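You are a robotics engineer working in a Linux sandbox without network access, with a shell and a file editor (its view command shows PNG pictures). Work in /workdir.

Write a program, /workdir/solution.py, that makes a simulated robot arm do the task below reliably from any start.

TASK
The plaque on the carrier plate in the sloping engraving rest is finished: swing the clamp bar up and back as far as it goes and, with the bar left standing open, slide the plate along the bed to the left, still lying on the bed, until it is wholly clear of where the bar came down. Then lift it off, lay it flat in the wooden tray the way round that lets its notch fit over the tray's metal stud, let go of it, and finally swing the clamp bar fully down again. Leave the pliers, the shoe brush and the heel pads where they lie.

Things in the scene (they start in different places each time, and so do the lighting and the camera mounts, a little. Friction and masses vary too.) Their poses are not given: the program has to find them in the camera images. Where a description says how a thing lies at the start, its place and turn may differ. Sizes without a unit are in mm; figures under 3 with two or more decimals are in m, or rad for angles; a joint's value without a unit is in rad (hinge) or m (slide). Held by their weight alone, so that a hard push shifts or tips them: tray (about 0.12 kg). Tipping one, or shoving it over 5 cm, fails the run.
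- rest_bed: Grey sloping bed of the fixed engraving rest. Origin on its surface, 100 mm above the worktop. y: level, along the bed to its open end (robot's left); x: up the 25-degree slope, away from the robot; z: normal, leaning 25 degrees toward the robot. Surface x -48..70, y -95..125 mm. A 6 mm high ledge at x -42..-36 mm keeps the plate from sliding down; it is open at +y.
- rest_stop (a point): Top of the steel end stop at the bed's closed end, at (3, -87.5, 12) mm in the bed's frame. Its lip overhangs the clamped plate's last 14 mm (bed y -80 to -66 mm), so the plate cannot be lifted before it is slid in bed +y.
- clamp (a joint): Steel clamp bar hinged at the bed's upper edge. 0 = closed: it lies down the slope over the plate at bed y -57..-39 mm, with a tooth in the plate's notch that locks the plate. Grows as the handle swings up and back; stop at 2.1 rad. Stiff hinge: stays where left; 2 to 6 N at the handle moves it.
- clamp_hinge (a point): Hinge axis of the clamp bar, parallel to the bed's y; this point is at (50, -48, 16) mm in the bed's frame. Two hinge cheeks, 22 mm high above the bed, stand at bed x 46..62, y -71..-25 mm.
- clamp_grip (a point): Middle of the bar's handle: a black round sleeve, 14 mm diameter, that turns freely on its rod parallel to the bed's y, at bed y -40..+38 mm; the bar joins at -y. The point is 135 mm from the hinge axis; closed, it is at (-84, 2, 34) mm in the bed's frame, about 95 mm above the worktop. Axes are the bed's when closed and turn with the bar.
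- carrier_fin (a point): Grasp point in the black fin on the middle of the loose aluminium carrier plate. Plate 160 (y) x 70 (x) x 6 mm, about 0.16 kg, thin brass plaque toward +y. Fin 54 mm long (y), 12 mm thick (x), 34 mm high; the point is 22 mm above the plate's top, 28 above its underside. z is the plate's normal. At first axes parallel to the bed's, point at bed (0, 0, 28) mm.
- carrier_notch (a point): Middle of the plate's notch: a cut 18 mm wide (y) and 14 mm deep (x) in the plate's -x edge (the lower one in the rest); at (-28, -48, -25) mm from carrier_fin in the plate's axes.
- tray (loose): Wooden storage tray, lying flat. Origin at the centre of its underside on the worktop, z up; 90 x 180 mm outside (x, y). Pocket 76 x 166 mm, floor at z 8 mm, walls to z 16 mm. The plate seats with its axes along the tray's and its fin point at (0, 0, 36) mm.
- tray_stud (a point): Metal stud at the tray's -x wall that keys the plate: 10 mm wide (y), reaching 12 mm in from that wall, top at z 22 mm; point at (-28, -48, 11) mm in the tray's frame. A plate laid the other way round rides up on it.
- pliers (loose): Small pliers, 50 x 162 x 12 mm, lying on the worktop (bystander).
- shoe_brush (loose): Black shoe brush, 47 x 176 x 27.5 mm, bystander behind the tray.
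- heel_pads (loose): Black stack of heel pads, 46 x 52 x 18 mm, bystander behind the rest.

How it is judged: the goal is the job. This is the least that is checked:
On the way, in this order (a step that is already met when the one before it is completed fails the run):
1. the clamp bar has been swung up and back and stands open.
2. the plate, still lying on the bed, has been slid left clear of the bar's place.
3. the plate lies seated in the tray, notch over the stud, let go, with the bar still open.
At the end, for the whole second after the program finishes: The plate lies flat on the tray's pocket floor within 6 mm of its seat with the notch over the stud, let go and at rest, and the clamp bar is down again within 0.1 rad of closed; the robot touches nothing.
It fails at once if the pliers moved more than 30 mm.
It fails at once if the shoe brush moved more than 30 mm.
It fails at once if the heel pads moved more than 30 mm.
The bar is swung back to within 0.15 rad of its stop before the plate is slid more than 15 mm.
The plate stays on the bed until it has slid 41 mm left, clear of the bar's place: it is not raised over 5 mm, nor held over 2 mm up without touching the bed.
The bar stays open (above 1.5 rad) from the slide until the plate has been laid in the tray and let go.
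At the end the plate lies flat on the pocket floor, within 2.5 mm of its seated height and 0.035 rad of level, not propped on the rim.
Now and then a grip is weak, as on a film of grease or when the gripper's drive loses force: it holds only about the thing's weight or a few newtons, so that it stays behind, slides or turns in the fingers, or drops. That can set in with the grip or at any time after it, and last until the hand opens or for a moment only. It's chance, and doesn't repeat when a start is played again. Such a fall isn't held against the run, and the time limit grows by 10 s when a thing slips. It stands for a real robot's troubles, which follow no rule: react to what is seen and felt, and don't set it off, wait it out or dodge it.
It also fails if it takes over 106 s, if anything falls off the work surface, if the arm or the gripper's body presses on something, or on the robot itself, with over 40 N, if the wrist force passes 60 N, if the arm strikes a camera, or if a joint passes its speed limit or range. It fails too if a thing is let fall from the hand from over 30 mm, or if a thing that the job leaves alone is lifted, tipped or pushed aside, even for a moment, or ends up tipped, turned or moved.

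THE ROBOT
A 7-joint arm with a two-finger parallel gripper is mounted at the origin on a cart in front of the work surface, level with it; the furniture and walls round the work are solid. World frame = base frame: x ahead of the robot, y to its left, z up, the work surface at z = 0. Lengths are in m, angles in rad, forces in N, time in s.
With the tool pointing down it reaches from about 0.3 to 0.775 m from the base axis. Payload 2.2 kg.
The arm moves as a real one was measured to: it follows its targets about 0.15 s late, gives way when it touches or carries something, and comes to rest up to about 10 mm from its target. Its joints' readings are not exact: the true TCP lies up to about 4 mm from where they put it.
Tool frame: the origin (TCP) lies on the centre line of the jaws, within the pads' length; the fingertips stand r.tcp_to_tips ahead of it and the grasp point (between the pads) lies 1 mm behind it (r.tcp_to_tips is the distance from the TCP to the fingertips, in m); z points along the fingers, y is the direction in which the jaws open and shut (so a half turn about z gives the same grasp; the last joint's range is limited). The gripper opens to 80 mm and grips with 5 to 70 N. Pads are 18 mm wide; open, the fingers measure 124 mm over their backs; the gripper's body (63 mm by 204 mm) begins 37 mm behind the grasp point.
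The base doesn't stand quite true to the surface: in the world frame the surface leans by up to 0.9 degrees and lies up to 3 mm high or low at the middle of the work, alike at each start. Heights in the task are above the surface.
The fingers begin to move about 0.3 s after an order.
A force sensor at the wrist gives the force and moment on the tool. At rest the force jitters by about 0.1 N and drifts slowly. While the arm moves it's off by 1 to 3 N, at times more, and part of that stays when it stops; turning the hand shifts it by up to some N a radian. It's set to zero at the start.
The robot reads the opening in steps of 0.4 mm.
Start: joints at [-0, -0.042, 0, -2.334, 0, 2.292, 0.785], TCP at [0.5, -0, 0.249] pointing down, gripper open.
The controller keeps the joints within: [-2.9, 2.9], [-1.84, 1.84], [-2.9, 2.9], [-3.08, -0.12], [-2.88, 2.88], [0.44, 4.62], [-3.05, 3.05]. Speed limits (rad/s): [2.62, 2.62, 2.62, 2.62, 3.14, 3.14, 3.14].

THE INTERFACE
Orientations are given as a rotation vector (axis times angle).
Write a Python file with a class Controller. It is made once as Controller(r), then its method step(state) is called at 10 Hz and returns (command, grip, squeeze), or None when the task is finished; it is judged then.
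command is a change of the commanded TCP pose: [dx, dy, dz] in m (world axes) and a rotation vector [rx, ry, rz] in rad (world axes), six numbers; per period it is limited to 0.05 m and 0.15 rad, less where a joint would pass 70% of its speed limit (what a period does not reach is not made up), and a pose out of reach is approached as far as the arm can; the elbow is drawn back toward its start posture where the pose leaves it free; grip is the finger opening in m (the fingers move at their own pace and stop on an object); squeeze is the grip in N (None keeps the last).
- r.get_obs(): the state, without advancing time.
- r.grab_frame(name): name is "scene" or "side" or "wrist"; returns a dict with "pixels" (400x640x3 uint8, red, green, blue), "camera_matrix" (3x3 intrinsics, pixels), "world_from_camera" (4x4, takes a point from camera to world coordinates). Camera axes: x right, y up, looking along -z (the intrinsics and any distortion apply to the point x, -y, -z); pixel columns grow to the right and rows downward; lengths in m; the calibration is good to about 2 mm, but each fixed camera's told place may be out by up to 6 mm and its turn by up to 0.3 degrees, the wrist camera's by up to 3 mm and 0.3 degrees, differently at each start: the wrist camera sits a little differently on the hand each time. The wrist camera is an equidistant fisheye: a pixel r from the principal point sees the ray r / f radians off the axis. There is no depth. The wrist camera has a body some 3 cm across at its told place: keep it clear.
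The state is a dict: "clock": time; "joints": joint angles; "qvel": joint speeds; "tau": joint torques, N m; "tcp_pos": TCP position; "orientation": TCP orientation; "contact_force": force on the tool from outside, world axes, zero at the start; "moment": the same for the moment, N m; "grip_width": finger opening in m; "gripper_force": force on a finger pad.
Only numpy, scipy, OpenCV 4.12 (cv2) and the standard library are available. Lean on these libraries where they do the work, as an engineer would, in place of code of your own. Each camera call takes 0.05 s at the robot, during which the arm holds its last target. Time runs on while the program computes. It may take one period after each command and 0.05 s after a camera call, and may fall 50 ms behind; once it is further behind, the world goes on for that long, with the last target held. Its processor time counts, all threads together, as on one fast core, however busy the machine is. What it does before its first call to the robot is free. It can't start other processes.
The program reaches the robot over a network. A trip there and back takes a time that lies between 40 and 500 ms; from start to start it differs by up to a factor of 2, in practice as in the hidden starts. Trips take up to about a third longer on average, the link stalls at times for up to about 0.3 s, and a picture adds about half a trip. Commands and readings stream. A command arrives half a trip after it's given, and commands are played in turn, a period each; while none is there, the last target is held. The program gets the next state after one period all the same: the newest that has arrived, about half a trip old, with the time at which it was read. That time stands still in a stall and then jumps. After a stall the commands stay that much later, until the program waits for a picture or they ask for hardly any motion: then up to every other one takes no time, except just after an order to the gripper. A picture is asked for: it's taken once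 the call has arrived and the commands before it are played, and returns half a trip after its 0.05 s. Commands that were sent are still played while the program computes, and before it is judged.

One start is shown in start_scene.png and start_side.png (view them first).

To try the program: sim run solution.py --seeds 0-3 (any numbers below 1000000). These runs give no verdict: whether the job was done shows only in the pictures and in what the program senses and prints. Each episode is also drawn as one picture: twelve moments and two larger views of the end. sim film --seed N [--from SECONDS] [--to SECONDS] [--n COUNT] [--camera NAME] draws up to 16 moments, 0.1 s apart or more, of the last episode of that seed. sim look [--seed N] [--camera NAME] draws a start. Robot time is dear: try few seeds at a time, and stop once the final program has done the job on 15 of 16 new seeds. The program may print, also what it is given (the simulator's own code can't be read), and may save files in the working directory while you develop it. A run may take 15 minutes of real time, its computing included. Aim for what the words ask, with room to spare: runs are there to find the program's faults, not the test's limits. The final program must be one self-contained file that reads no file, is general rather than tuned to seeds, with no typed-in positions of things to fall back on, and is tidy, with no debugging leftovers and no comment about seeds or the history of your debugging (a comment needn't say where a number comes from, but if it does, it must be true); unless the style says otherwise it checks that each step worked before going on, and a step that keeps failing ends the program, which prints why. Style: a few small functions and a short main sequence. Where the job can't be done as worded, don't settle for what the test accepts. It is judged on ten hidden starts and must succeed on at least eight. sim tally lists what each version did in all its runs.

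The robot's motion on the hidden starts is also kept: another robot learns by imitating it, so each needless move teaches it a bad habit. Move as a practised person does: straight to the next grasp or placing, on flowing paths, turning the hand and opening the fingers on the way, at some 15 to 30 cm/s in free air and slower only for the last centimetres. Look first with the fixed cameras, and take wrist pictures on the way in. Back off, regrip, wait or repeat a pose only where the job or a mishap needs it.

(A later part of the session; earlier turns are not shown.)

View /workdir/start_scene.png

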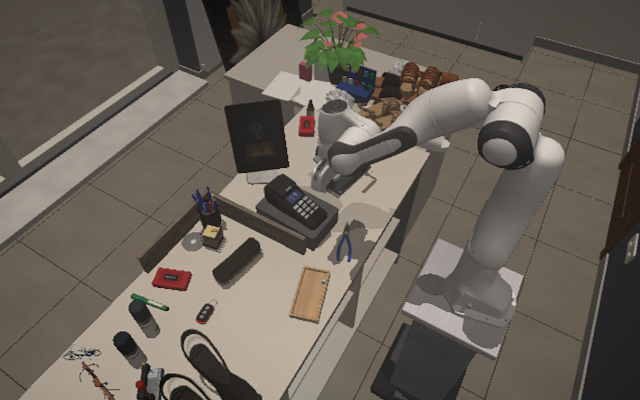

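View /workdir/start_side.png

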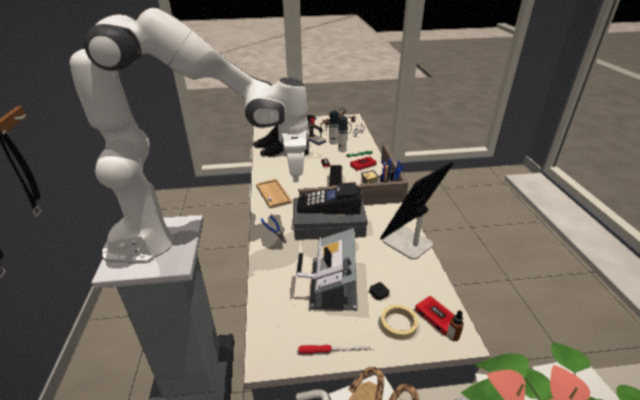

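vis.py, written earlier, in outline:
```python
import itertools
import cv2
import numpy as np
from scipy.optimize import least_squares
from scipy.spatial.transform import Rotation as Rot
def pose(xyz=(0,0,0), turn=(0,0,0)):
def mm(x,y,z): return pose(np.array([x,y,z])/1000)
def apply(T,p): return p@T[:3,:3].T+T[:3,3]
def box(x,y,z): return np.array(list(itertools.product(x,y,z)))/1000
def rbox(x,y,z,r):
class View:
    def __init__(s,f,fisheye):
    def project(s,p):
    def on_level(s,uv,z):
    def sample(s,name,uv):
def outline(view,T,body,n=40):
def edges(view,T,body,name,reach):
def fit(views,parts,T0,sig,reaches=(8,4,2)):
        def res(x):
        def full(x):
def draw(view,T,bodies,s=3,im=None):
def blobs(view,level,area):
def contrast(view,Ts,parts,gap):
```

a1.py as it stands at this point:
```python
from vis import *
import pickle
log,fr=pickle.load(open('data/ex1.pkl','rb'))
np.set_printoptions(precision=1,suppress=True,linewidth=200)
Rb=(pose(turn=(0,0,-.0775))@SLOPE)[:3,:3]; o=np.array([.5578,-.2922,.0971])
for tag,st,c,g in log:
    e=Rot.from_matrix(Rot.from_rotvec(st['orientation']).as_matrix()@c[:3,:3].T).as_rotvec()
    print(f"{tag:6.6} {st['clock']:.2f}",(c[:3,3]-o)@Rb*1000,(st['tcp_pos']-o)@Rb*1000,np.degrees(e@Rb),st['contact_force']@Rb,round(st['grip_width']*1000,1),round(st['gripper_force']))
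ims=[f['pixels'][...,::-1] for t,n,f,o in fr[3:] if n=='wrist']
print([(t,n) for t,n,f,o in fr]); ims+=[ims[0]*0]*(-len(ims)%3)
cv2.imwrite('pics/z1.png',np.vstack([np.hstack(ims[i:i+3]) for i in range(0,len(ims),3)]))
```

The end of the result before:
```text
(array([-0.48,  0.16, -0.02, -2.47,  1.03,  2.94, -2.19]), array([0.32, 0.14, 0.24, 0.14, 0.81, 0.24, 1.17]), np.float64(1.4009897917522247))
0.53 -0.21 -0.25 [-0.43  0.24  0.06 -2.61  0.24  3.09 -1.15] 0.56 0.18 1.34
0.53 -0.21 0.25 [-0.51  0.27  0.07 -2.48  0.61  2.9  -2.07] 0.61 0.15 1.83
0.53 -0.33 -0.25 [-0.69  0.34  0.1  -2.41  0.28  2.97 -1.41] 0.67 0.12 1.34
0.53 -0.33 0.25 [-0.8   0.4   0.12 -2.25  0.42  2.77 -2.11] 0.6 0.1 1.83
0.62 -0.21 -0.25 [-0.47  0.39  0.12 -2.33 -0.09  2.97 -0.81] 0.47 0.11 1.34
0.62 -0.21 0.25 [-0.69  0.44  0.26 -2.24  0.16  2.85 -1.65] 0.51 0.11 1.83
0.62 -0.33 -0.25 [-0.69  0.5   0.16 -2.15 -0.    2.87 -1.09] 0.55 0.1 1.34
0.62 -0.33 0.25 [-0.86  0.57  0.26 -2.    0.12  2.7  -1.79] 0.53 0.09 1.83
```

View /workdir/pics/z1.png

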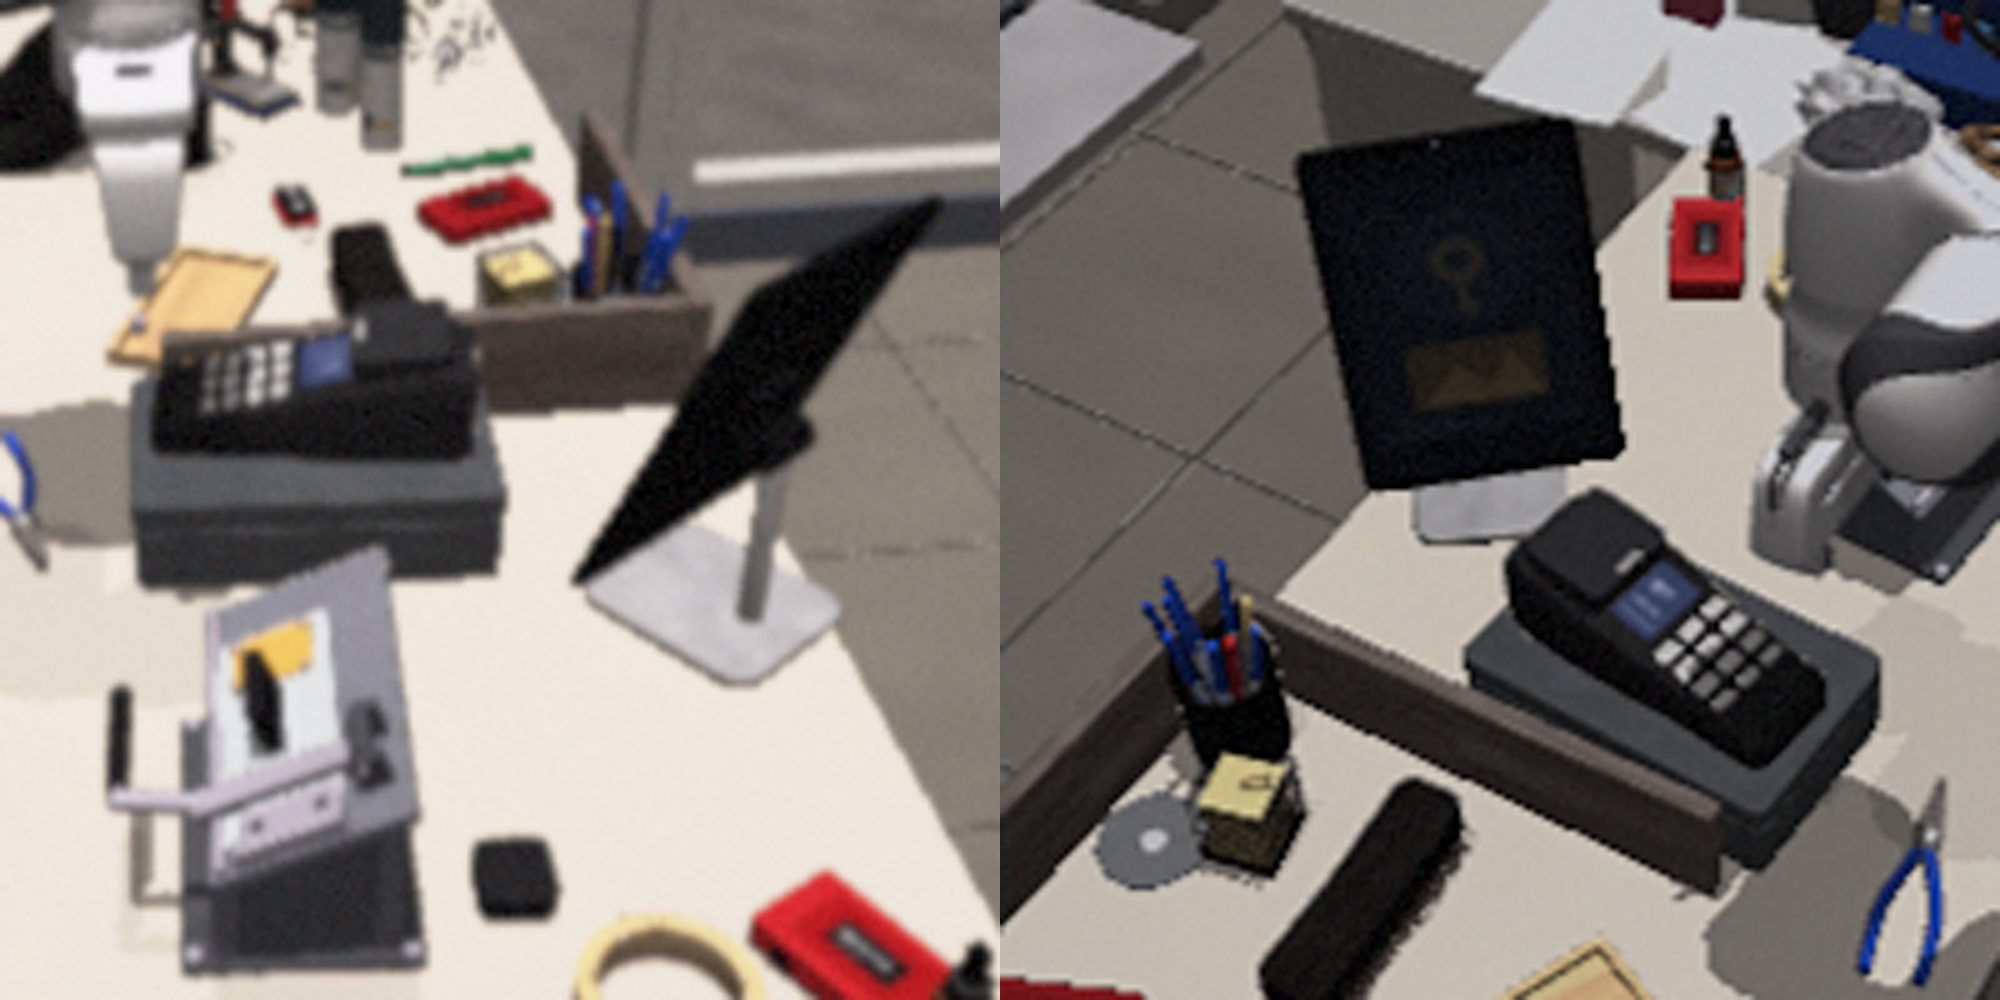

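```bash
cd /workdir; cat > tri.py <<'E'
from vis import *
import pickle,glob
d=pickle.load(open(sorted(glob.glob('data/start*'))[4],'rb'))
a,b=View(d['side'],0),View(d['scene'],0)
for n,p,q in [('tab low near',(577,582),(1622,455)),('tab top near',(943,200),(1575,118)),('tab top far',(755,290),(1300,158)),('term top',(445,303),(1512,545)),('term mid',(358,325),(1628,562)),('box corner',(135,510),(1880,660)),('divider end',(163,337),(1718,808)),('div corner',(700,300),(1235,585)),('pen',(620,183),(1220,562))]:
    p=np.array(p)/5+(270,120);q=(np.array(q)-(1000,0))/5+(170,80)
    r=least_squares(lambda x:np.r_[a.project(x)-p,b.project(x)-q],[.5,0,.1]);print(n,r.x.round(3),r.fun.round(1))
E
python3 tri.py
```

```text
tab low near [ 0.761 -0.132  0.055] [-0.1  0.  -0.1 -0.1]
tab top near [ 0.887 -0.204  0.333] [-11.4   9.1 -13.5 -14.2]
tab top far [ 0.916 -0.064  0.258] [ 13.8 -10.6  14.1  14.2]
term top [0.716 0.063 0.154] [ 1.9 -1.   1.7  1.2]
term mid [0.646 0.036 0.155] [ 0.4 -0.2  0.4  0.2]
box corner [ 0.488 -0.038  0.069] [ 1.  -0.4  1.   0.5]
divider end [0.518 0.14  0.089] [ 0. -0.  0.  0.]
div corner [0.916 0.138 0.088] [-1.2  0.8 -1.  -0.9]
pen [0.867 0.183 0.172] [ 1.  -0.7  0.8  0.7]
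```

```bash
cd /workdir; cat > solution.py <<'E'
"""Open the clamp, slide the carrier plate out, lay it in the tray, close the clamp.

Poses are 4x4 matrices. Things are found by fitting the outlines of their known
shapes to the pictures. The motions are generators that yield one command a period.
"""
import itertools
from collections import deque

import cv2
import numpy as np
from numpy.linalg import inv, norm
from scipy.interpolate import interp1d
from scipy.ndimage import uniform_filter1d
from scipy.optimize import least_squares
from scipy.spatial.transform import Rotation


class Failed(Exception):
    """A step did not work and cannot be put right."""


# ---------------------------------------------------------------- geometry

def pose(xyz=(0, 0, 0), turn=(0, 0, 0)):
    T = np.eye(4)
    T[:3, :3] = cv2.Rodrigues(np.array(turn, float))[0]
    T[:3, 3] = xyz
    return T


def mm(x, y, z):
    return pose(np.array([x, y, z]) / 1000)


def apply(T, points):
    return points @ T[:3, :3].T + T[:3, 3]


def rotvec(R):
    return Rotation.from_matrix(R[:3, :3]).as_rotvec()


def box(x, y, z, radius=0):
    """Points whose hull is a box with the given extents and edge radius, in mm."""
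    corners = np.array(list(itertools.product(*[(a + radius, b - radius) for a, b in (x, y, z)])))
    if radius:
        around = np.array([d for d in itertools.product((-1, 0, 1), repeat=3) if any(d)])
        corners = corners[:, None] + radius * around / norm(around, axis=1)[:, None]
    return corners.reshape(-1, 3) / 1000


# Shapes. The plate's frame is at the middle of its underside, so at first it is the bed's.
PLATE = box((-35, 35), (-80, 80), (0, 6))
PLAQUE = box((-25, 25), (33, 75), (6, 7))
FIN = box((-6, 6), (-27, 27), (6, 40), 2.5)
SLEEVE = np.array([(7 * np.cos(a), y, 7 * np.sin(a))
                   for y in (-42, 36) for a in np.arange(16) * np.pi / 8]) / 1000
TRAY = box((-45, 45), (-90, 90), (0, 16))
SLOPE = pose(turn=(0, -np.radians(25), 0))       # the bed in the rest's level frame
SEAT = mm(0, 0, 8)                               # the plate in the tray's frame
BAR_CLOSED, BAR_OPEN = 0.0, 2.1


def handle(angle):
    """The handle's middle in the bed's frame, with the bed's axes."""
    return pose((mm(50, 0, 16) @ pose(turn=(0, angle, 0)) @ mm(-134, 2, 18))[:3, 3])


def bar_angle(bed, point):
    """The bar angle that brings the handle nearest to a world point."""
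    x, _, z = apply(inv(bed @ mm(50, 0, 16)), point)
    return np.arctan2(z, -x) - np.arctan2(18, 134)


# Each shape is paired with the picture channel in which it stands out.
PLATE_PARTS = [(PLAQUE, "brass"), (FIN, "dark")]
REST_PARTS = [(apply(SLOPE, shape), channel)
              for shape, channel in PLATE_PARTS + [(apply(handle(BAR_CLOSED), SLEEVE), "dark")]]
TRAY_PARTS = [(TRAY, "wood")]

# Grasps: jaws across the thing, wrist camera on its +y side.
HAND = pose((0, 0, -0.001), np.pi * np.array([1, 1, 0]) / np.sqrt(2))
FIN_GRASP = mm(0, 3, 26) @ HAND
# Less lean than the bed's keeps the wrist from straightening, and the hand still clears the fin.
HANDLE_GRASP = pose(turn=(0, np.radians(10), 0)) @ HAND

FAST, NEAR, SLOW = 0.25, 0.12, 0.05              # m/s
TURN_RATE = 0.95                                 # rad/s
CARRY_HEIGHT = 0.21                              # TCP height over the things on the counter
OPENING, SQUEEZE = 0.04, 50
FIN_WIDTH, HANDLE_WIDTH = 0.012, 0.014
SLIDE, SLIDE_NEEDED = 0.056, 0.047               # the plate clears the bar's place at 0.041
TRIES = 4


def backed(tool, distance=0.065):
    """The tool pose drawn back along its fingers."""
    return tool @ pose((0, 0, -distance))


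def gap(a, b):
    """Distance and angle between two poses."""
    return norm(a[:3, 3] - b[:3, 3]), norm(rotvec(inv(a) @ b))


# ---------------------------------------------------------------- vision

class View:
    """A picture with its camera model."""

    def __init__(self, frame, fisheye):
        self.fisheye = fisheye
        self.focal, self.centre = frame["camera_matrix"][0, 0], frame["camera_matrix"][:2, 2]
        self.camera = frame["world_from_camera"] @ np.diag([1.0, -1, -1, 1])
        self.from_world = inv(self.camera)
        r, g, b = cv2.split(cv2.GaussianBlur(frame["pixels"].astype(np.float32), (0, 0), 0.7))
        self.channels = {"brass": 3 * (g - b) / (g + b + 20),
                         "wood": 3 * (r - b) / (r + b + 20),
                         "dark": -np.log(r + g + b + 30)}

    def project(self, points):
        c = apply(self.from_world, points)
        radius = np.hypot(c[..., 0], c[..., 1]) + 1e-12
        scale = np.arctan2(radius, c[..., 2]) / radius if self.fisheye else 1 / c[..., 2]
        return c[..., :2] * scale[..., None] * self.focal + self.centre

    def rays(self, pixels):
        """Viewing directions in camera axes, scaled to unit depth."""
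        xy = (pixels - self.centre) / self.focal
        radius = norm(xy, axis=-1, keepdims=True) + 1e-12
        return np.concatenate([xy * np.tan(radius) / radius if self.fisheye else xy,
                               np.ones_like(radius)], axis=-1)

    def at_height(self, pixels, z):
        rays = self.rays(pixels) @ self.camera[:3, :3].T
        return self.camera[:3, 3] + rays * (z - self.camera[2, 3]) / rays[..., 2:]

    def sample(self, channel, pixels):
        return cv2.remap(self.channels[channel], pixels.astype(np.float32), None,
                         cv2.INTER_LINEAR, borderValue=np.nan)

    def blobs(self, channel, levels, min_area):
        """Contours of the patches where a channel passes each of the levels."""
        masks = [(self.channels[channel] > level).astype(np.uint8) for level in levels]
        return [c[:, 0] for mask in masks
                for c in cv2.findContours(mask, cv2.RETR_LIST, cv2.CHAIN_APPROX_NONE)[0]
                if cv2.contourArea(c) > min_area]

    def outline(self, T, shape, count=40):
        """Points round a convex shape's silhouette, their pixels and outward normals."""
        c = apply(self.from_world @ T, shape)
        hull = cv2.convexHull((c[:, :2] / c[:, 2:]).astype(np.float32), returnPoints=False)[:, 0]
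        ring = shape[np.r_[hull, hull[0]]]
        length = np.r_[0, np.cumsum(norm(np.diff(self.project(apply(T, ring)), axis=0), axis=1))]
        spots = (np.arange(count) + 0.5) / count * length[-1]
        points, ahead = (np.stack([np.interp(s, length, k) for k in ring.T], axis=1)
                         for s in (spots, spots + 0.1))
        pixels = self.project(apply(T, points))
        along = self.project(apply(T, ahead)) - pixels
        return points, pixels, along[:, ::-1] * (1, -1) / (norm(along, axis=1)[:, None] + 1e-12)

    def edges(self, T, shape, channel, reach):
        """Outline points that have an edge within reach pixels, those edges and their normals."""
        points, pixels, normals = self.outline(T, shape)
        steps = np.arange(-reach - 2, reach + 2.1, 0.5)
        profile = self.sample(channel, pixels[:, None] + steps[:, None] * normals[:, None])
        fall, steps = np.nan_to_num(profile[:, :-4] - profile[:, 4:]), steps[2:-2]
        best = np.argmax(fall * (1 - 0.5 * (steps / (reach + 1)) ** 2), axis=1)[:, None]
        peak = np.take_along_axis(fall, best, axis=1)
        weight = np.clip(fall - 0.6 * peak, 0, None) * (abs(steps - steps[best]) <= 1.5)
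        shift = weight @ steps / (weight.sum(axis=1) + 1e-9)
        found = peak[:, 0] > 0.15
        return points[found], (pixels + shift[:, None] * normals)[found], normals[found]

    def hide(self, T, shape, channel):
        """Blank out what a shape covers."""
        corners = self.outline(T, shape, 200)[1].round().astype(np.int32)
        cv2.fillPoly(self.channels[channel], [corners], float("nan"))


def fit(view, parts, guess, spread, reaches):
    """Pull a pose onto the picture's edges; returns it with the share of the outline matched.

    spread is how far the guess may be out, along and about its own axes."""
    def moved(x):
        return guess @ pose(x[:3] * spread[:3], x[3:] * spread[3:])

    def misses(x):
        return ((view.project(apply(moved(x), points)) - pixels) * normals).sum(axis=1)

    def robust(x):
        miss = misses(x) * 3 / reach
        return np.r_[np.sign(miss) * np.sqrt(np.log1p(miss ** 2)) * reach / 3, x]

    x = np.zeros(6)
    for reach in reaches:
        found = [view.edges(moved(x), shape, channel, reach) for shape, channel in parts]
        points, pixels, normals = map(np.concatenate, zip(*found))
        x = least_squares(robust, x, method="lm", max_nfev=60, xtol=1e-3, ftol=1e-3).x
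    return moved(x), np.sum(abs(misses(x)) < 1.2) / (40 * len(parts))


def best_fit(view, parts, guesses, spread, reaches):
    fits = [fit(view, parts, guess, spread, reaches) for guess in guesses]
    return max(fits, key=lambda f: f[1], default=(None, 0))


def trusted(result, share, name):
    if result[1] < share:
        raise Failed(f"cannot make out the {name}")
    return result[0]


def in_reach(point):
    return point[0] > 0.2 and 0.3 < norm(point[:2]) < 0.85


def find_rest(view):
    """The rest's level frame: brass with the dark fin, bright plate and dark handle beside it."""
    probes = [("brass", 1, (-18, 64, 7), (18, 64, 7)), ("brass", 1, (16, 40, 7), (16, 68, 7)),
              ("dark", 1, (0, -20, 25), (0, 20, 25)), ("dark", -1, (28, -30, 6), (28, 28, 6)),
              ("dark", 1, (-84, -32, 34), (-84, 30, 34)), ("dark", -1, (-104, -32, 34), (-104, 30, 34))]
    turns = np.array([pose(turn=(0, 0, a)) @ mm(0, -54, -6) for a in np.arange(-0.8, 0.8, 0.05)])
    shifts = list(itertools.product(np.arange(-3, 4) * 0.004, np.arange(-3, 4) * 0.004, [0]))
    best = []
    for blob in view.blobs("brass", [0.6], 8):
        plaque = view.at_height(blob.mean(axis=0), 0.106)
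        if in_reach(plaque):
            guesses = np.concatenate([pose(plaque + shift) @ turns for shift in shifts])
            score = 0
            for channel, sign, start, end in probes:
                line = apply(SLOPE, np.linspace(start, end, 7) / 1000)
                points = line @ guesses[:, :3, :3].transpose(0, 2, 1) + guesses[:, None, :3, 3]
                score += sign * view.sample(channel, view.project(points)).mean(axis=1)
            best.append(guesses[np.argmax(np.nan_to_num(score, nan=-np.inf))])
    spread = [0.02, 0.02, 0.001, 0.001, 0.001, 0.2]
    return trusted(best_fit(view, REST_PARTS, best, spread, (3, 2)), 0.45, "engraving rest")


def find_tray(view):
    """The tray's frame: a wooden patch of its size, turned so that the grey stud is in place."""
    guesses = []
    for blob in view.blobs("wood", [0.6, 0.8], 300):
        floor = view.at_height(blob, 0.012)[:, :2].astype(np.float32)
        centre, size, degrees = cv2.minAreaRect(floor)
        if in_reach(centre) and norm(np.sort(size) - (0.095, 0.185)) < 0.035:
            guesses.append(pose((*centre, 0), (0, 0, np.radians(degrees + 90 * (size[0] > size[1])))))
    spread = [0.02, 0.02, 0.001, 0.001, 0.001, 0.2]
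    tray = trusted(best_fit(view, TRAY_PARTS, guesses, spread, (4, 2)), 0.5, "tray")
    stud = box((-34, -30), (-50, -46), (18, 22))
    return min((tray, tray @ pose(turn=(0, 0, np.pi))),
               key=lambda T: view.sample("wood", view.project(apply(T, stud))[None]).mean())


def refit(view, parts, guess):
    """Sharpen the pose of something that stands on the worktop."""
    return fit(view, parts, guess, [0.02, 0.02, 0.004, 0.007, 0.007, 0.1], (20, 10, 4, 2))


def find_bar(view, bed, near):
    """The bar's angle, from its handle; looked for about the angle near."""
    angles = np.clip(near + np.arange(-4, 5) * 0.08, BAR_CLOSED, BAR_OPEN)
    guesses = [bed @ handle(a) @ pose(turn=(0, a, 0)) for a in np.unique(angles)]
    spread = [0.002, 0.001, 0.005, 0.002, 0.001, 0.005]
    sleeve = trusted(best_fit(view, [(SLEEVE, "dark")], guesses, spread, (8, 3)), 0.3, "clamp's handle")
    return bar_angle(bed, sleeve[:3, 3])


def plaque_poses(view):
    """Every face-up plate pose that would explain a four-cornered brass patch."""
    corners = np.array([(-25, 33, 7), (-25, 75, 7), (25, 75, 7), (25, 33, 7)]) / 1000
    for blob in view.blobs("brass", [1.0], 250):
        hull = cv2.convexHull(view.rays(blob)[:, :2].astype(np.float32))
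        if len(hull) < 4:
            continue
        quad = cv2.approxPolyN(hull, 4).reshape(4, 2).astype(float)
        for order, k in itertools.product((quad, quad[::-1]), range(4)):
            _, turns, places, errors = cv2.solvePnPGeneric(
                corners, np.roll(order, k, axis=0), np.eye(3), None, flags=cv2.SOLVEPNP_IPPE)
            for turn, place, error in zip(turns, places, errors):
                T = view.camera @ pose(place[:, 0], turn[:, 0])
                if error[0] * view.focal < 4 and T[2, 2] > 0.5 and -0.03 < T[2, 3] < 0.3:
                    yield T


def find_plate(view, guess=None, parts=PLATE_PARTS):
    """The plate's pose, near the guess or else anywhere in the picture; None if it is not seen."""
    if guess is not None:
        plate, share = fit(view, parts, guess, [0.01, 0.01, 0.01, 0.03, 0.01, 0.03], (16, 8, 3, 2))
        if share > 0.6:
            return plate
    plate, share = best_fit(view, PLATE_PARTS, plaque_poses(view), [0.02] * 3 + [0.2] * 3, (10, 4, 2))
    return plate if share > 0.45 else None


# ---------------------------------------------------------------- arm

def flat(T):
    """A tool pose as six numbers: place, and turn away from the plain downward grasp."""
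    return np.r_[T[:3, 3], rotvec(T[:3, :3] @ HAND[:3, :3].T)]


def unflat(x):
    return pose(x[:3], x[3:]) @ pose(turn=rotvec(HAND))


class Arm:
    """Plays smooth paths and cancels the arm's steady tracking error."""

    LAGS = np.arange(0.3, 0.76, 0.015)           # how late a reading may show a command, s
    METRIC = np.array([1, 1, 1, 0.1, 0.1, 0.1])

    def __init__(self, robot):
        self.robot = robot
        self.state = robot.get_obs()
        self.target = self.sent = flat(self.tcp)
        self.trim = np.zeros(6)
        self.history = deque([np.r_[t, self.target, self.trim] for t in (-2, -1)], maxlen=12)
        self.opening = self.state["grip_width"]
        self.mount = inv(self.tcp) @ self.look().camera

    @property
    def tcp(self):
        return pose(self.state["tcp_pos"], self.state["orientation"])

    def look(self, camera="wrist"):
        self.view = View(self.robot.grab_frame(camera), camera == "wrist")
        return self.view

    def in_hand(self, view, T):
        """A world pose in the tool's frame, as the tool stood for a wrist picture."""
        return self.mount @ view.from_world @ T

    def holds(self, width):
        return abs(self.state["grip_width"] - width) < 0.004

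    def grips(self, width):
        return self.holds(width) and self.state["gripper_force"] > SQUEEZE / 2

    def learn_trim(self):
        """Compare the reading with the recent target that it is nearest to."""
        past = np.array(self.history)
        times = np.clip(self.state["clock"] - self.LAGS, past[0, 0], past[-1, 0])
        targets, trims = np.hsplit(interp1d(past[:, 0], past[:, 1:], axis=0)(times), 2)
        errors = targets - flat(self.tcp)
        k = np.argmin(norm(errors * self.METRIC, axis=1))
        speed = norm((targets[0] - targets[-1]) * self.METRIC) / np.ptp(self.LAGS)
        self.trim = self.trim + 0.45 / (1 + (speed / 0.1) ** 2) * (trims[k] + errors[k] - self.trim)

    def command(self, target, touching):
        """One period's command. The trim rests during contact, where it would only build force."""
        if norm(self.state["contact_force"]) > 35:
            raise Failed("the hand has run into something")
        if not touching:
            self.learn_trim()
        clock = max(self.state["clock"], self.history[-1][0] + 0.09)
        self.history.append(np.r_[clock, target, self.trim])
        old, new = unflat(self.sent), unflat(target + self.trim)
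        self.target, self.sent = target, target + self.trim
        return np.r_[new[:3, 3] - old[:3, 3], rotvec(new @ inv(old))], self.opening, SQUEEZE

    def move(self, *legs, touching=False, holding=None):
        """Flow through (pose, speed) legs; returns False at once if the held width is lost."""
        points = np.array([self.target] + [flat(T) for T, _ in legs])
        spans = [max(norm(d[:3]) / speed, norm(d[3:]) / TURN_RATE, 1e-3)
                 for d, (_, speed) in zip(np.diff(points, axis=0), legs)]
        times = np.r_[0, np.cumsum(spans)]
        ticks = np.clip(np.arange(-0.2, times[-1] + 0.3, 0.02), 0, times[-1])
        path = uniform_filter1d(interp1d(times, points, axis=0)(ticks), 21, axis=0, mode="nearest")
        for target in path[5::5]:
            if holding and not self.holds(holding):
                return False
            yield self.command(target, touching)
        return True

    def route(self, goal, start=None):
        """Legs to the goal that pass over the things on the counter."""
        a, b = self.target if start is None else flat(start), flat(goal)
        distance = norm((b - a)[:2])
        if distance < 0.12:
            return [(goal, FAST)]
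        up, down = a + (b - a) * 0.04 / distance, b + (a - b) * 0.08 / distance
        up[2], down[2] = max(up[2], CARRY_HEIGHT), max(down[2], CARRY_HEIGHT)
        return [(unflat(up), FAST), (unflat(down), FAST), (goal, FAST)]

    def wait(self, periods, until=lambda: False, touching=True):
        for _ in range(periods):
            if until():
                break
            yield self.command(self.target, touching)

    def settle(self):
        """Let the arm catch up with its target and come to rest."""
        yield from self.wait(4)
        yield from self.wait(6, lambda: norm(self.state["qvel"][[1, 3]]) < 0.04)

    def grasp(self, tool, width):
        """Come down the last stretch and close; True if the thing is firmly held."""
        yield from self.move((backed(tool, 0.02), NEAR), (tool, 1.5 * SLOW))
        self.opening = 0
        yield from self.wait(3, touching=False)
        yield from self.wait(12, lambda: self.grips(width) or self.state["grip_width"] < width / 2)
        return self.grips(width)

    def release(self, tool=None):
        """Open the fingers while easing off any push, by moving the target to the given pose."""
        self.opening = OPENING
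        for target in np.linspace(self.target, self.target if tool is None else flat(tool), 5)[1:]:
            yield self.command(target, True)


# ---------------------------------------------------------------- the job

class Controller:
    def __init__(self, r):
        self.robot = r
        self.arm = None
        self.job = self.run()

    def step(self, state):
        if self.arm:
            self.arm.state = state
        try:
            return next(self.job, None)
        except Failed as reason:
            print("Stopped:", reason)
            return None

    def run(self):
        yield from self.survey()
        yield from self.swing_bar(BAR_CLOSED, BAR_OPEN)
        yield from self.move_plate()
        yield from self.swing_bar(BAR_OPEN, BAR_CLOSED)
        print("Done: the plate lies in the tray and the clamp is closed.")

    def survey(self):
        """Find the rest and the tray, then go over the handle for a closer look at the rest."""
        arm = self.arm = Arm(self.robot)
        wrist = arm.view
        rest, self.tray = find_rest(arm.look("side")), find_tray(arm.look("scene"))
        closer, share = refit(wrist, REST_PARTS, rest)
        rest = closer if share > 0.4 else rest
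        closer, share = refit(wrist, TRAY_PARTS, self.tray)
        self.tray = closer if share > 0.4 else self.tray
        arm.opening = OPENING
        yield from arm.move((backed(rest @ SLOPE @ handle(BAR_CLOSED) @ HANDLE_GRASP), FAST))
        self.bed = trusted(refit(arm.look(), REST_PARTS, rest), 0.4, "engraving rest") @ SLOPE

    def on_handle(self, angle):
        return self.bed @ handle(angle) @ HANDLE_GRASP

    def swing_bar(self, angle, goal):
        """From above the handle, swing the bar against its stop at goal and let go."""
        arm = self.arm
        for _ in range(TRIES):
            if (yield from arm.grasp(self.on_handle(angle), HANDLE_WIDTH)):
                # Follow the arc from where the hand really took hold, and a little past the stop.
                offset = arm.state["tcp_pos"] - self.on_handle(angle)[:3, 3]
                arc = np.linspace(angle, goal + 0.07 * np.sign(goal - angle), 24)[1:]
                legs = [(pose(offset) @ self.on_handle(a), 0.16 if abs(a - goal) > 0.15 else 0.08)
                        for a in arc]
                if (yield from arm.move(*legs, touching=True, holding=HANDLE_WIDTH)):
                    yield from arm.settle()
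                angle = bar_angle(self.bed, arm.state["tcp_pos"] - offset)
                # Near the open stop the jaws fix the bar's angle; near the closed one the
                # handle could have slipped up the fingers, so that end is checked by eye.
                if goal == BAR_OPEN and arm.holds(HANDLE_WIDTH) and angle > goal - 0.06:
                    yield from arm.release(pose(offset) @ self.on_handle(goal))
                    return
            angle = np.clip(angle, BAR_CLOSED, BAR_OPEN)
            yield from arm.release(arm.tcp if abs(angle - goal) < 0.1 else None)
            yield from arm.move((backed(unflat(arm.target), 0.04), NEAR),
                                (backed(self.on_handle(angle)), FAST))
            angle = find_bar(arm.look(), self.bed, angle)
            if abs(angle - goal) < 0.05:
                return
            print(f"The bar stands at {angle:.2f} rad: taking its handle again.")
            yield from arm.move((backed(self.on_handle(angle)), FAST))
        raise Failed("the clamp bar cannot be swung to its stop")

    def move_plate(self):
        """From the open handle, take the plate to the tray and come back above the handle."""
        arm, plate = self.arm, self.bed
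        clear = backed(self.on_handle(BAR_OPEN), 0.04)
        legs = [(clear, NEAR), (self.bed @ mm(-60, 0, 0) @ inv(self.bed) @ clear, FAST),
                (backed(plate @ FIN_GRASP), FAST)]
        for _ in range(TRIES):
            yield from arm.move(*legs)
            plate = find_plate(arm.look(), plate)
            if plate is None:
                raise Failed("cannot make out the plate")
            if (yield from arm.grasp(plate @ FIN_GRASP, FIN_WIDTH)):
                held = yield from self.slide_out(plate)
                if held is not None and (yield from self.lay_in_tray(held)):
                    clear = backed(unflat(arm.target), 0.04)
                    yield from arm.move((clear, NEAR), *arm.route(backed(self.on_handle(BAR_OPEN)), clear))
                    return
            print("The plate is not where it should be: taking it again.")
            plate = yield from self.seek_plate()
            legs = arm.route(backed(plate @ FIN_GRASP))
        raise Failed("the plate cannot be brought into the tray")

    def slide_out(self, plate):
        """Slide the gripped plate clear if it lies in the clamp's place.

        Returns its pose in the hand, or None if it has slipped."""
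        arm = self.arm
        held = inv(arm.tcp) @ plate
        x, y, z = (inv(self.bed) @ plate)[:3, 3]
        if y > SLIDE_NEEDED or y < -0.02 or abs(x) > 0.03 or abs(z) > 0.015:
            return held
        start, axes = pose(arm.state["tcp_pos"] - arm.target[:3]) @ unflat(arm.target), self.bed[:3, :3]
        pressed = pose(axes @ (0, 0.003, -0.003)) @ start
        end = pose(axes @ (0, SLIDE - y, -0.003)) @ start
        if not (yield from arm.move((pressed, SLOW), (end, 0.08), touching=True, holding=FIN_WIDTH)):
            return None
        yield from arm.wait(1)
        view = arm.look()
        plate = find_plate(view, view.camera @ inv(arm.mount) @ held, PLATE_PARTS[:1])
        if plate is None or (inv(self.bed) @ plate)[1, 3] < SLIDE_NEEDED or not arm.grips(FIN_WIDTH):
            return None
        before, held = held, arm.in_hand(view, plate)
        return held if abs((inv(before) @ held)[1, 3]) < 0.005 else None

    def lay_in_tray(self, held):
        """Lift the plate, carry it over, seat it and let go; True if it then lies seated."""
        arm = self.arm
        clear = backed(unflat(arm.target), 0.025)
        beside = SEAT @ mm(25, -15, 70)          # from here the plate leaves the rim in view
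        legs = [(clear, NEAR), *arm.route(self.tray @ beside @ inv(held), clear)]
        for _ in range(TRIES):
            if not (yield from arm.move(*legs, holding=FIN_WIDTH)):
                return False
            plate = self.sight_plate_and_tray(held)
            if plate is None or gap(arm.in_hand(arm.view, plate), inv(FIN_GRASP))[0] > 0.04:
                return False
            held = arm.in_hand(arm.view, plate)
            seat = self.tray @ SEAT
            over, down = (seat @ mm(0, 0, z) @ inv(held) for z in (19, -3))
            if not (yield from arm.move((seat @ mm(0, 0, 38) @ inv(held), NEAR), (over, SLOW),
                                        holding=FIN_WIDTH)):
                return False
            yield from arm.wait(20, lambda: self.lined_up(arm.tcp @ held), touching=False)
            if not (yield from arm.move((down, SLOW), touching=True, holding=FIN_WIDTH)):
                return False
            yield from arm.settle()
            if (inv(seat) @ arm.tcp @ held)[2, 3] < 0.004:
                yield from arm.release(seat @ inv(held))
                plate = self.sight_plate_and_tray(held)
                return plate is not None and self.seated(plate)
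            print("The plate has caught on the tray: lifting it to aim again.")
            legs = [(over, NEAR), (self.tray @ beside @ inv(held), NEAR)]
        raise Failed("the plate does not go into the tray's pocket")

    def sight_plate_and_tray(self, held):
        """Measure both in one wrist picture, so that the camera's own errors cancel."""
        view = self.arm.look()
        plate = find_plate(view, view.camera @ inv(self.arm.mount) @ held, PLATE_PARTS[:1])
        if plate is not None:
            view.hide(plate, PLATE, "wood")
            self.tray = trusted(refit(view, TRAY_PARTS, self.tray), 0.15, "tray")
        return plate

    def lined_up(self, plate):
        error = inv(self.tray @ SEAT) @ plate
        return abs(apply(error, PLATE) - PLATE)[:, :2].max() < 0.0015 and error[2, 3] < 0.025

    def seated(self, plate):
        error = inv(self.tray @ SEAT) @ plate
        return abs(error[:3, 3]).max() < 0.0045 and norm(rotvec(error)) < 0.06

    def seek_plate(self):
        """Let go, back off and look for the plate: first from there, then along its way."""
        arm = self.arm
        yield from arm.release()
        if arm.target[2] < CARRY_HEIGHT - 0.01:
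            yield from arm.move((backed(unflat(arm.target), 0.06), NEAR))
        lookouts = np.linspace(self.bed[:3, 3], self.tray[:3, 3], 3)
        for x, y, _ in [*sorted(lookouts, key=lambda p: norm(p[:2] - arm.target[:2])), [None] * 3]:
            plate = find_plate(arm.look())
            if plate is not None:
                return plate
            if x is not None:
                yield from arm.move((pose((x, y, 0.32)) @ HAND, FAST))
        raise Failed("the plate is not to be seen lying face up")
E
cat > wrap.py <<'E'

# ---- dev logging
import pickle, time, sys, os
_C = Controller; _fit = fit; _LOG = dict(steps=[], frames=[], fits=[])
def fit(view, parts, guess, spread, reaches):
    r = _fit(view, parts, guess, spread, reaches)
    _LOG['fits'].append((len(_LOG['frames'])-1 if not hasattr(view,'idx') else view.idx, parts, guess, r[0], r[1])); return r
_look = Arm.look
def look(self, camera='wrist'):
    f = self.robot.grab_frame(camera); _LOG['frames'].append((camera, f, self.state['clock']))
    self.view = View(f, camera == 'wrist'); self.view.idx = len(_LOG['frames'])-1; return self.view
Arm.look = look
class Controller(_C):
    def step(self, st):
        t=time.process_time()
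        try: c = _C.step(self, st)
        except Exception:
            import traceback; traceback.print_exc(file=sys.stdout); c=None
        g = self.job; names=[]
        while g is not None and hasattr(g,'gi_code'): names.append(g.gi_code.co_name); g = g.gi_yieldfrom
        a=self.arm
        _LOG['steps'].append(('/'.join(names[1:]), st, a.target.copy(), a.trim.copy(), a.opening, time.process_time()-t))
        if c is None:
            _LOG['bed']=getattr(self,'bed',None); _LOG['tray']=getattr(self,'tray',None); _LOG['mount']=a.mount
            n=f'/workdir/data/run_{time.time_ns()%10**14}.pkl'; pickle.dump(_LOG, open(n,'wb')); print('LOG',n)
        return c
E
cat > go.sh <<'E'
cat solution.py wrap.py > dev.py; sim run dev.py --seeds $1 > last.log; cat last.log
awk '/^seed [0-9]+: /{s=$2; sub(":","",s)} /LOG /{print "mv",$2,"data/s"s".pkl"}' last.log | sh
E
cat > t2.py <<'E'
from solution import *
import pickle,glob,time
np.set_printoptions(precision=1,suppress=True,linewidth=200)
f=lambda X:f"{X[:3,3]*1000} {np.degrees(np.arctan2(X[1,0],X[0,0])):.1f}"
for n in sorted(glob.glob('data/start*')):
    d=pickle.load(open(n,'rb'));t=time.process_time()
    w=View(d['wrist'],1); R=find_rest(View(d['side'],0)); T=find_tray(View(d['scene'],0))
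    R2,a=refit(w,REST_PARTS,R);T2,b=refit(w,TRAY_PARTS,T)
    print(f(R),f(R2),round(a,2),'|',f(T),f(T2),round(b,2),round(time.process_time()-t,2))
log,fr=pickle.load(open('data/ex1.pkl','rb'))
for i in (3,4,5,6,7,9,11,12):
    v=View(fr[i][2],1);t=time.process_time();P=find_plate(v);print(i,P is not None and (f(P),np.degrees(rotvec(P))),round(time.process_time()-t,2))
    if i in(3,4):
        R,q=refit(v,REST_PARTS,pose((.55,-.30,.1)));print(f(R),q,find_bar(v,R@SLOPE,.2))
E
python3 t2.py
```

```text
[ 591.5 -236.8   99.8] -9.9 [ 595.2 -237.4   96.3] -11.0 0.98 | [427.4 409.3  -0.2] -45.5 [433.4 408.4  -7.2] -45.6 0.98 0.08
[ 576.8 -319.4   99.8] 2.7 [ 576.9 -318.1   97. ] 1.9 0.86 | [579.  367.3  -0.2] 2.2 [578.4 369.1  -7.1] 1.8 1.0 0.08
[ 621.9 -237.3   99.9] -7.8 [ 619.4 -245.    97.1] -9.2 0.96 | [501.2 357.   -0.2] -32.1 [504.7 346.9 -11. ] -32.2 1.0 0.07
[ 560.3 -221.6   99.8] 12.3 [ 558.2 -214.8   97. ] 10.5 0.98 | [558.5 344.1  -0.2] 3.9 [557.1 342.7  -8.1] 3.8 1.0 0.08
[ 549.9 -288.7   99.8] -4.0 [ 556. -297.   95.] -5.1 0.97 | [560.2 317.5  -0.2] -23.5 [561.1 318.6 -12. ] -24.4 1.0 0.07
Traceback (most recent call last):
  File "/workdir/t2.py", line 7, in <module>
    w=View(d['wrist'],1); R=find_rest(View(d['side'],0)); T=find_tray(View(d['scene'],0))
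                                                            ~~~~~~~~~^^^^^^^^^^^^^^^^^^^^
  File "/workdir/solution.py", line 249, in find_tray
    tray = trusted(best_fit(view, TRAY_PARTS, guesses, spread, (4, 2)), 0.5, "tray")
  File "/workdir/solution.py", line 210, in trusted
    raise Failed(f"cannot make out the {name}")
solution.Failed: cannot make out the tray
```

```bash
cd /workdir; cat > t3.py <<'E'
from solution import *
import pickle,glob,time
np.set_printoptions(precision=3,suppress=True,linewidth=200)
A=[]
for n in sorted(glob.glob('data/start*')):
    d=pickle.load(open(n,'rb'));v=View(d['scene'],0)
    A.append(np.clip(v.channels['wood'][200:,120:440]*180,0,255).astype(np.uint8))
    for b in v.blobs('wood',[.6,.8],300):
        c,s,a=cv2.minAreaRect(v.at_height(b,.012)[:,:2].astype(np.float32))
        if in_reach(c): print(n[-9:],np.array(c),np.array(s),a,v.sample('wood',b.mean(0)[None,None]),v.channels['wood'][290,220])
cv2.imwrite('pics/z1.png',np.vstack([np.hstack(A[:4]),np.hstack(A[4:])]))
E
python3 t3.py
```

View /workdir/pics/z1.png

```text
5.583.pkl [0.426 0.411] [0.172 0.085] 44.58386993408203 [[0.632]] 0.111639135
5.588.pkl [0.577 0.369] [0.087 0.178] 2.0905826091766357 [[0.66]] 0.08672125
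5.610.pkl [0.499 0.358] [0.176 0.09 ] 58.05978012084961 [[0.729]] 0.10038039
5.643.pkl [0.557 0.346] [0.09  0.181] 3.6815714836120605 [[0.769]] 0.15620247
4.645.pkl [0.558 0.32 ] [0.175 0.088] 66.32748413085938 [[0.661]] 0.13954908
4.695.pkl [0.539 0.372] [0.048 0.176] 26.24805450439453 [[0.62]] 0.09202142
4.888.pkl [0.488 0.416] [0.177 0.085] 88.13114929199219 [[0.689]] 0.13249834
5.411.pkl [0.418 0.235] [0.178 0.089] 69.67253112792969 [[0.735]] 0.20924215
```

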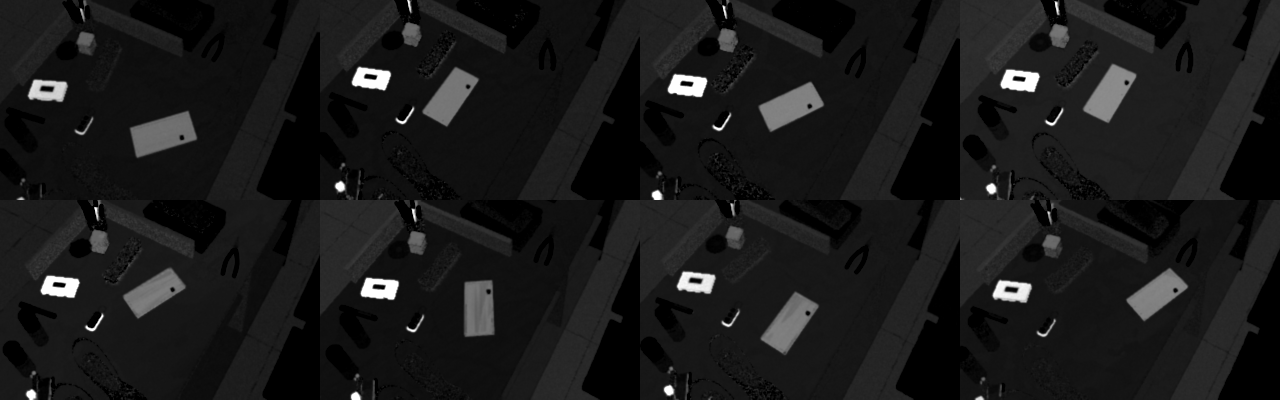

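```bash
cd /workdir; sed -i 's/view.blobs("wood", \[0.6, 0.8\], 300)/view.blobs("wood", [0.3, 0.4, 0.5], 300)/' solution.py; python3 t2.py
```

```text
[ 591.5 -236.8   99.8] -9.9 [ 595.2 -237.4   96.3] -11.0 0.98 | [427.5 409.3  -0.2] -45.5 [433.4 408.5  -7.2] -45.6 0.98 0.1
[ 576.8 -319.4   99.8] 2.7 [ 576.9 -318.1   97. ] 1.9 0.86 | [579.  367.4  -0.2] 2.2 [578.4 369.1  -7.1] 1.7 1.0 0.1
[ 621.9 -237.3   99.9] -7.8 [ 619.4 -245.    97.1] -9.2 0.96 | [501.2 357.   -0.2] -32.1 [504.7 346.9 -11. ] -32.2 1.0 0.08
[ 560.3 -221.6   99.8] 12.3 [ 558.2 -214.8   97. ] 10.5 0.98 | [558.5 344.1  -0.2] 3.9 [557.1 342.7  -8.1] 3.8 1.0 0.07
[ 549.9 -288.7   99.8] -4.0 [ 556. -297.   95.] -5.1 0.97 | [560.2 317.5  -0.2] -23.5 [561.1 318.6 -12. ] -24.4 1.0 0.1
[ 542.  -246.9   99.8] -2.1 [ 539.3 -255.2   97.6] -2.8 0.98 | [519.2 359.7  -0.1] 32.3 [514.4 360.7  -8.7] 32.4 1.0 0.06
[ 537.5 -323.3   99.8] -8.4 [ 543.4 -323.3   94.1] -9.3 0.91 | [489.9 414.8  -0.2] -1.3 [493.1 417.4 -12.6] -1.8 1.0 0.06
[ 556.4 -211.5   99.8] -5.2 [ 562.9 -212.9   96.6] -6.0 0.98 | [420.  232.5  -0.2] -20.3 [424.6 229.9  -8.8] -20.3 1.0 0.06
3 False 0.0
[ 557.7 -290.9   97.6] -4.2 0.95 -0.005485671938407183
4 False 0.0
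[ 557.6 -290.8   97.7] -4.2 0.9416666666666667 -0.0047843145371565254
5 False 0.0
6 False 0.0
7 False 0.0
9 False 0.0
11 False 0.0
12 False 0.0
```

```bash
cd /workdir; cat > t3.py <<'E'
from solution import *
import pickle
np.set_printoptions(precision=3,suppress=True,linewidth=200)
log,fr=pickle.load(open('data/ex1.pkl','rb'))
corners = np.array([(-25, 33, 7), (-25, 75, 7), (25, 75, 7), (25, 33, 7)]) / 1000
for i in (3,9):
    view=View(fr[i][2],1)
    for blob in view.blobs("brass", [1.0], 250):
        hull = cv2.convexHull(view.rays(blob)[:, :2].astype(np.float32))
        quad = cv2.approxPolyN(hull, 4).reshape(4, 2).astype(float)
        print(i,blob.mean(0),len(hull),quad.ravel(),view.sample('brass',blob.mean(0)[None,None]))
        print(cv2.solvePnPGeneric(corners, quad, np.eye(3), None, flags=cv2.SOLVEPNP_IPPE)[3])
E
python3 t3.py
```

```text
3 [599.483 306.25 ] 12 [1.456 0.501 1.494 0.606 1.289 0.603 1.303 0.389] [[1.366]]
[[0.164]
 [0.186]]
3 [461.085 153.859] 21 [ 0.658 -0.074  0.391 -0.025  0.374 -0.237  0.671 -0.297] [[1.413]]
[[0.265]
 [0.397]]
9 [331.52  175.567] 15 [ 0.201  0.017 -0.049  0.042 -0.084 -0.163  0.187 -0.196] [[1.367]]
[[0.297]
 [0.382]]
```

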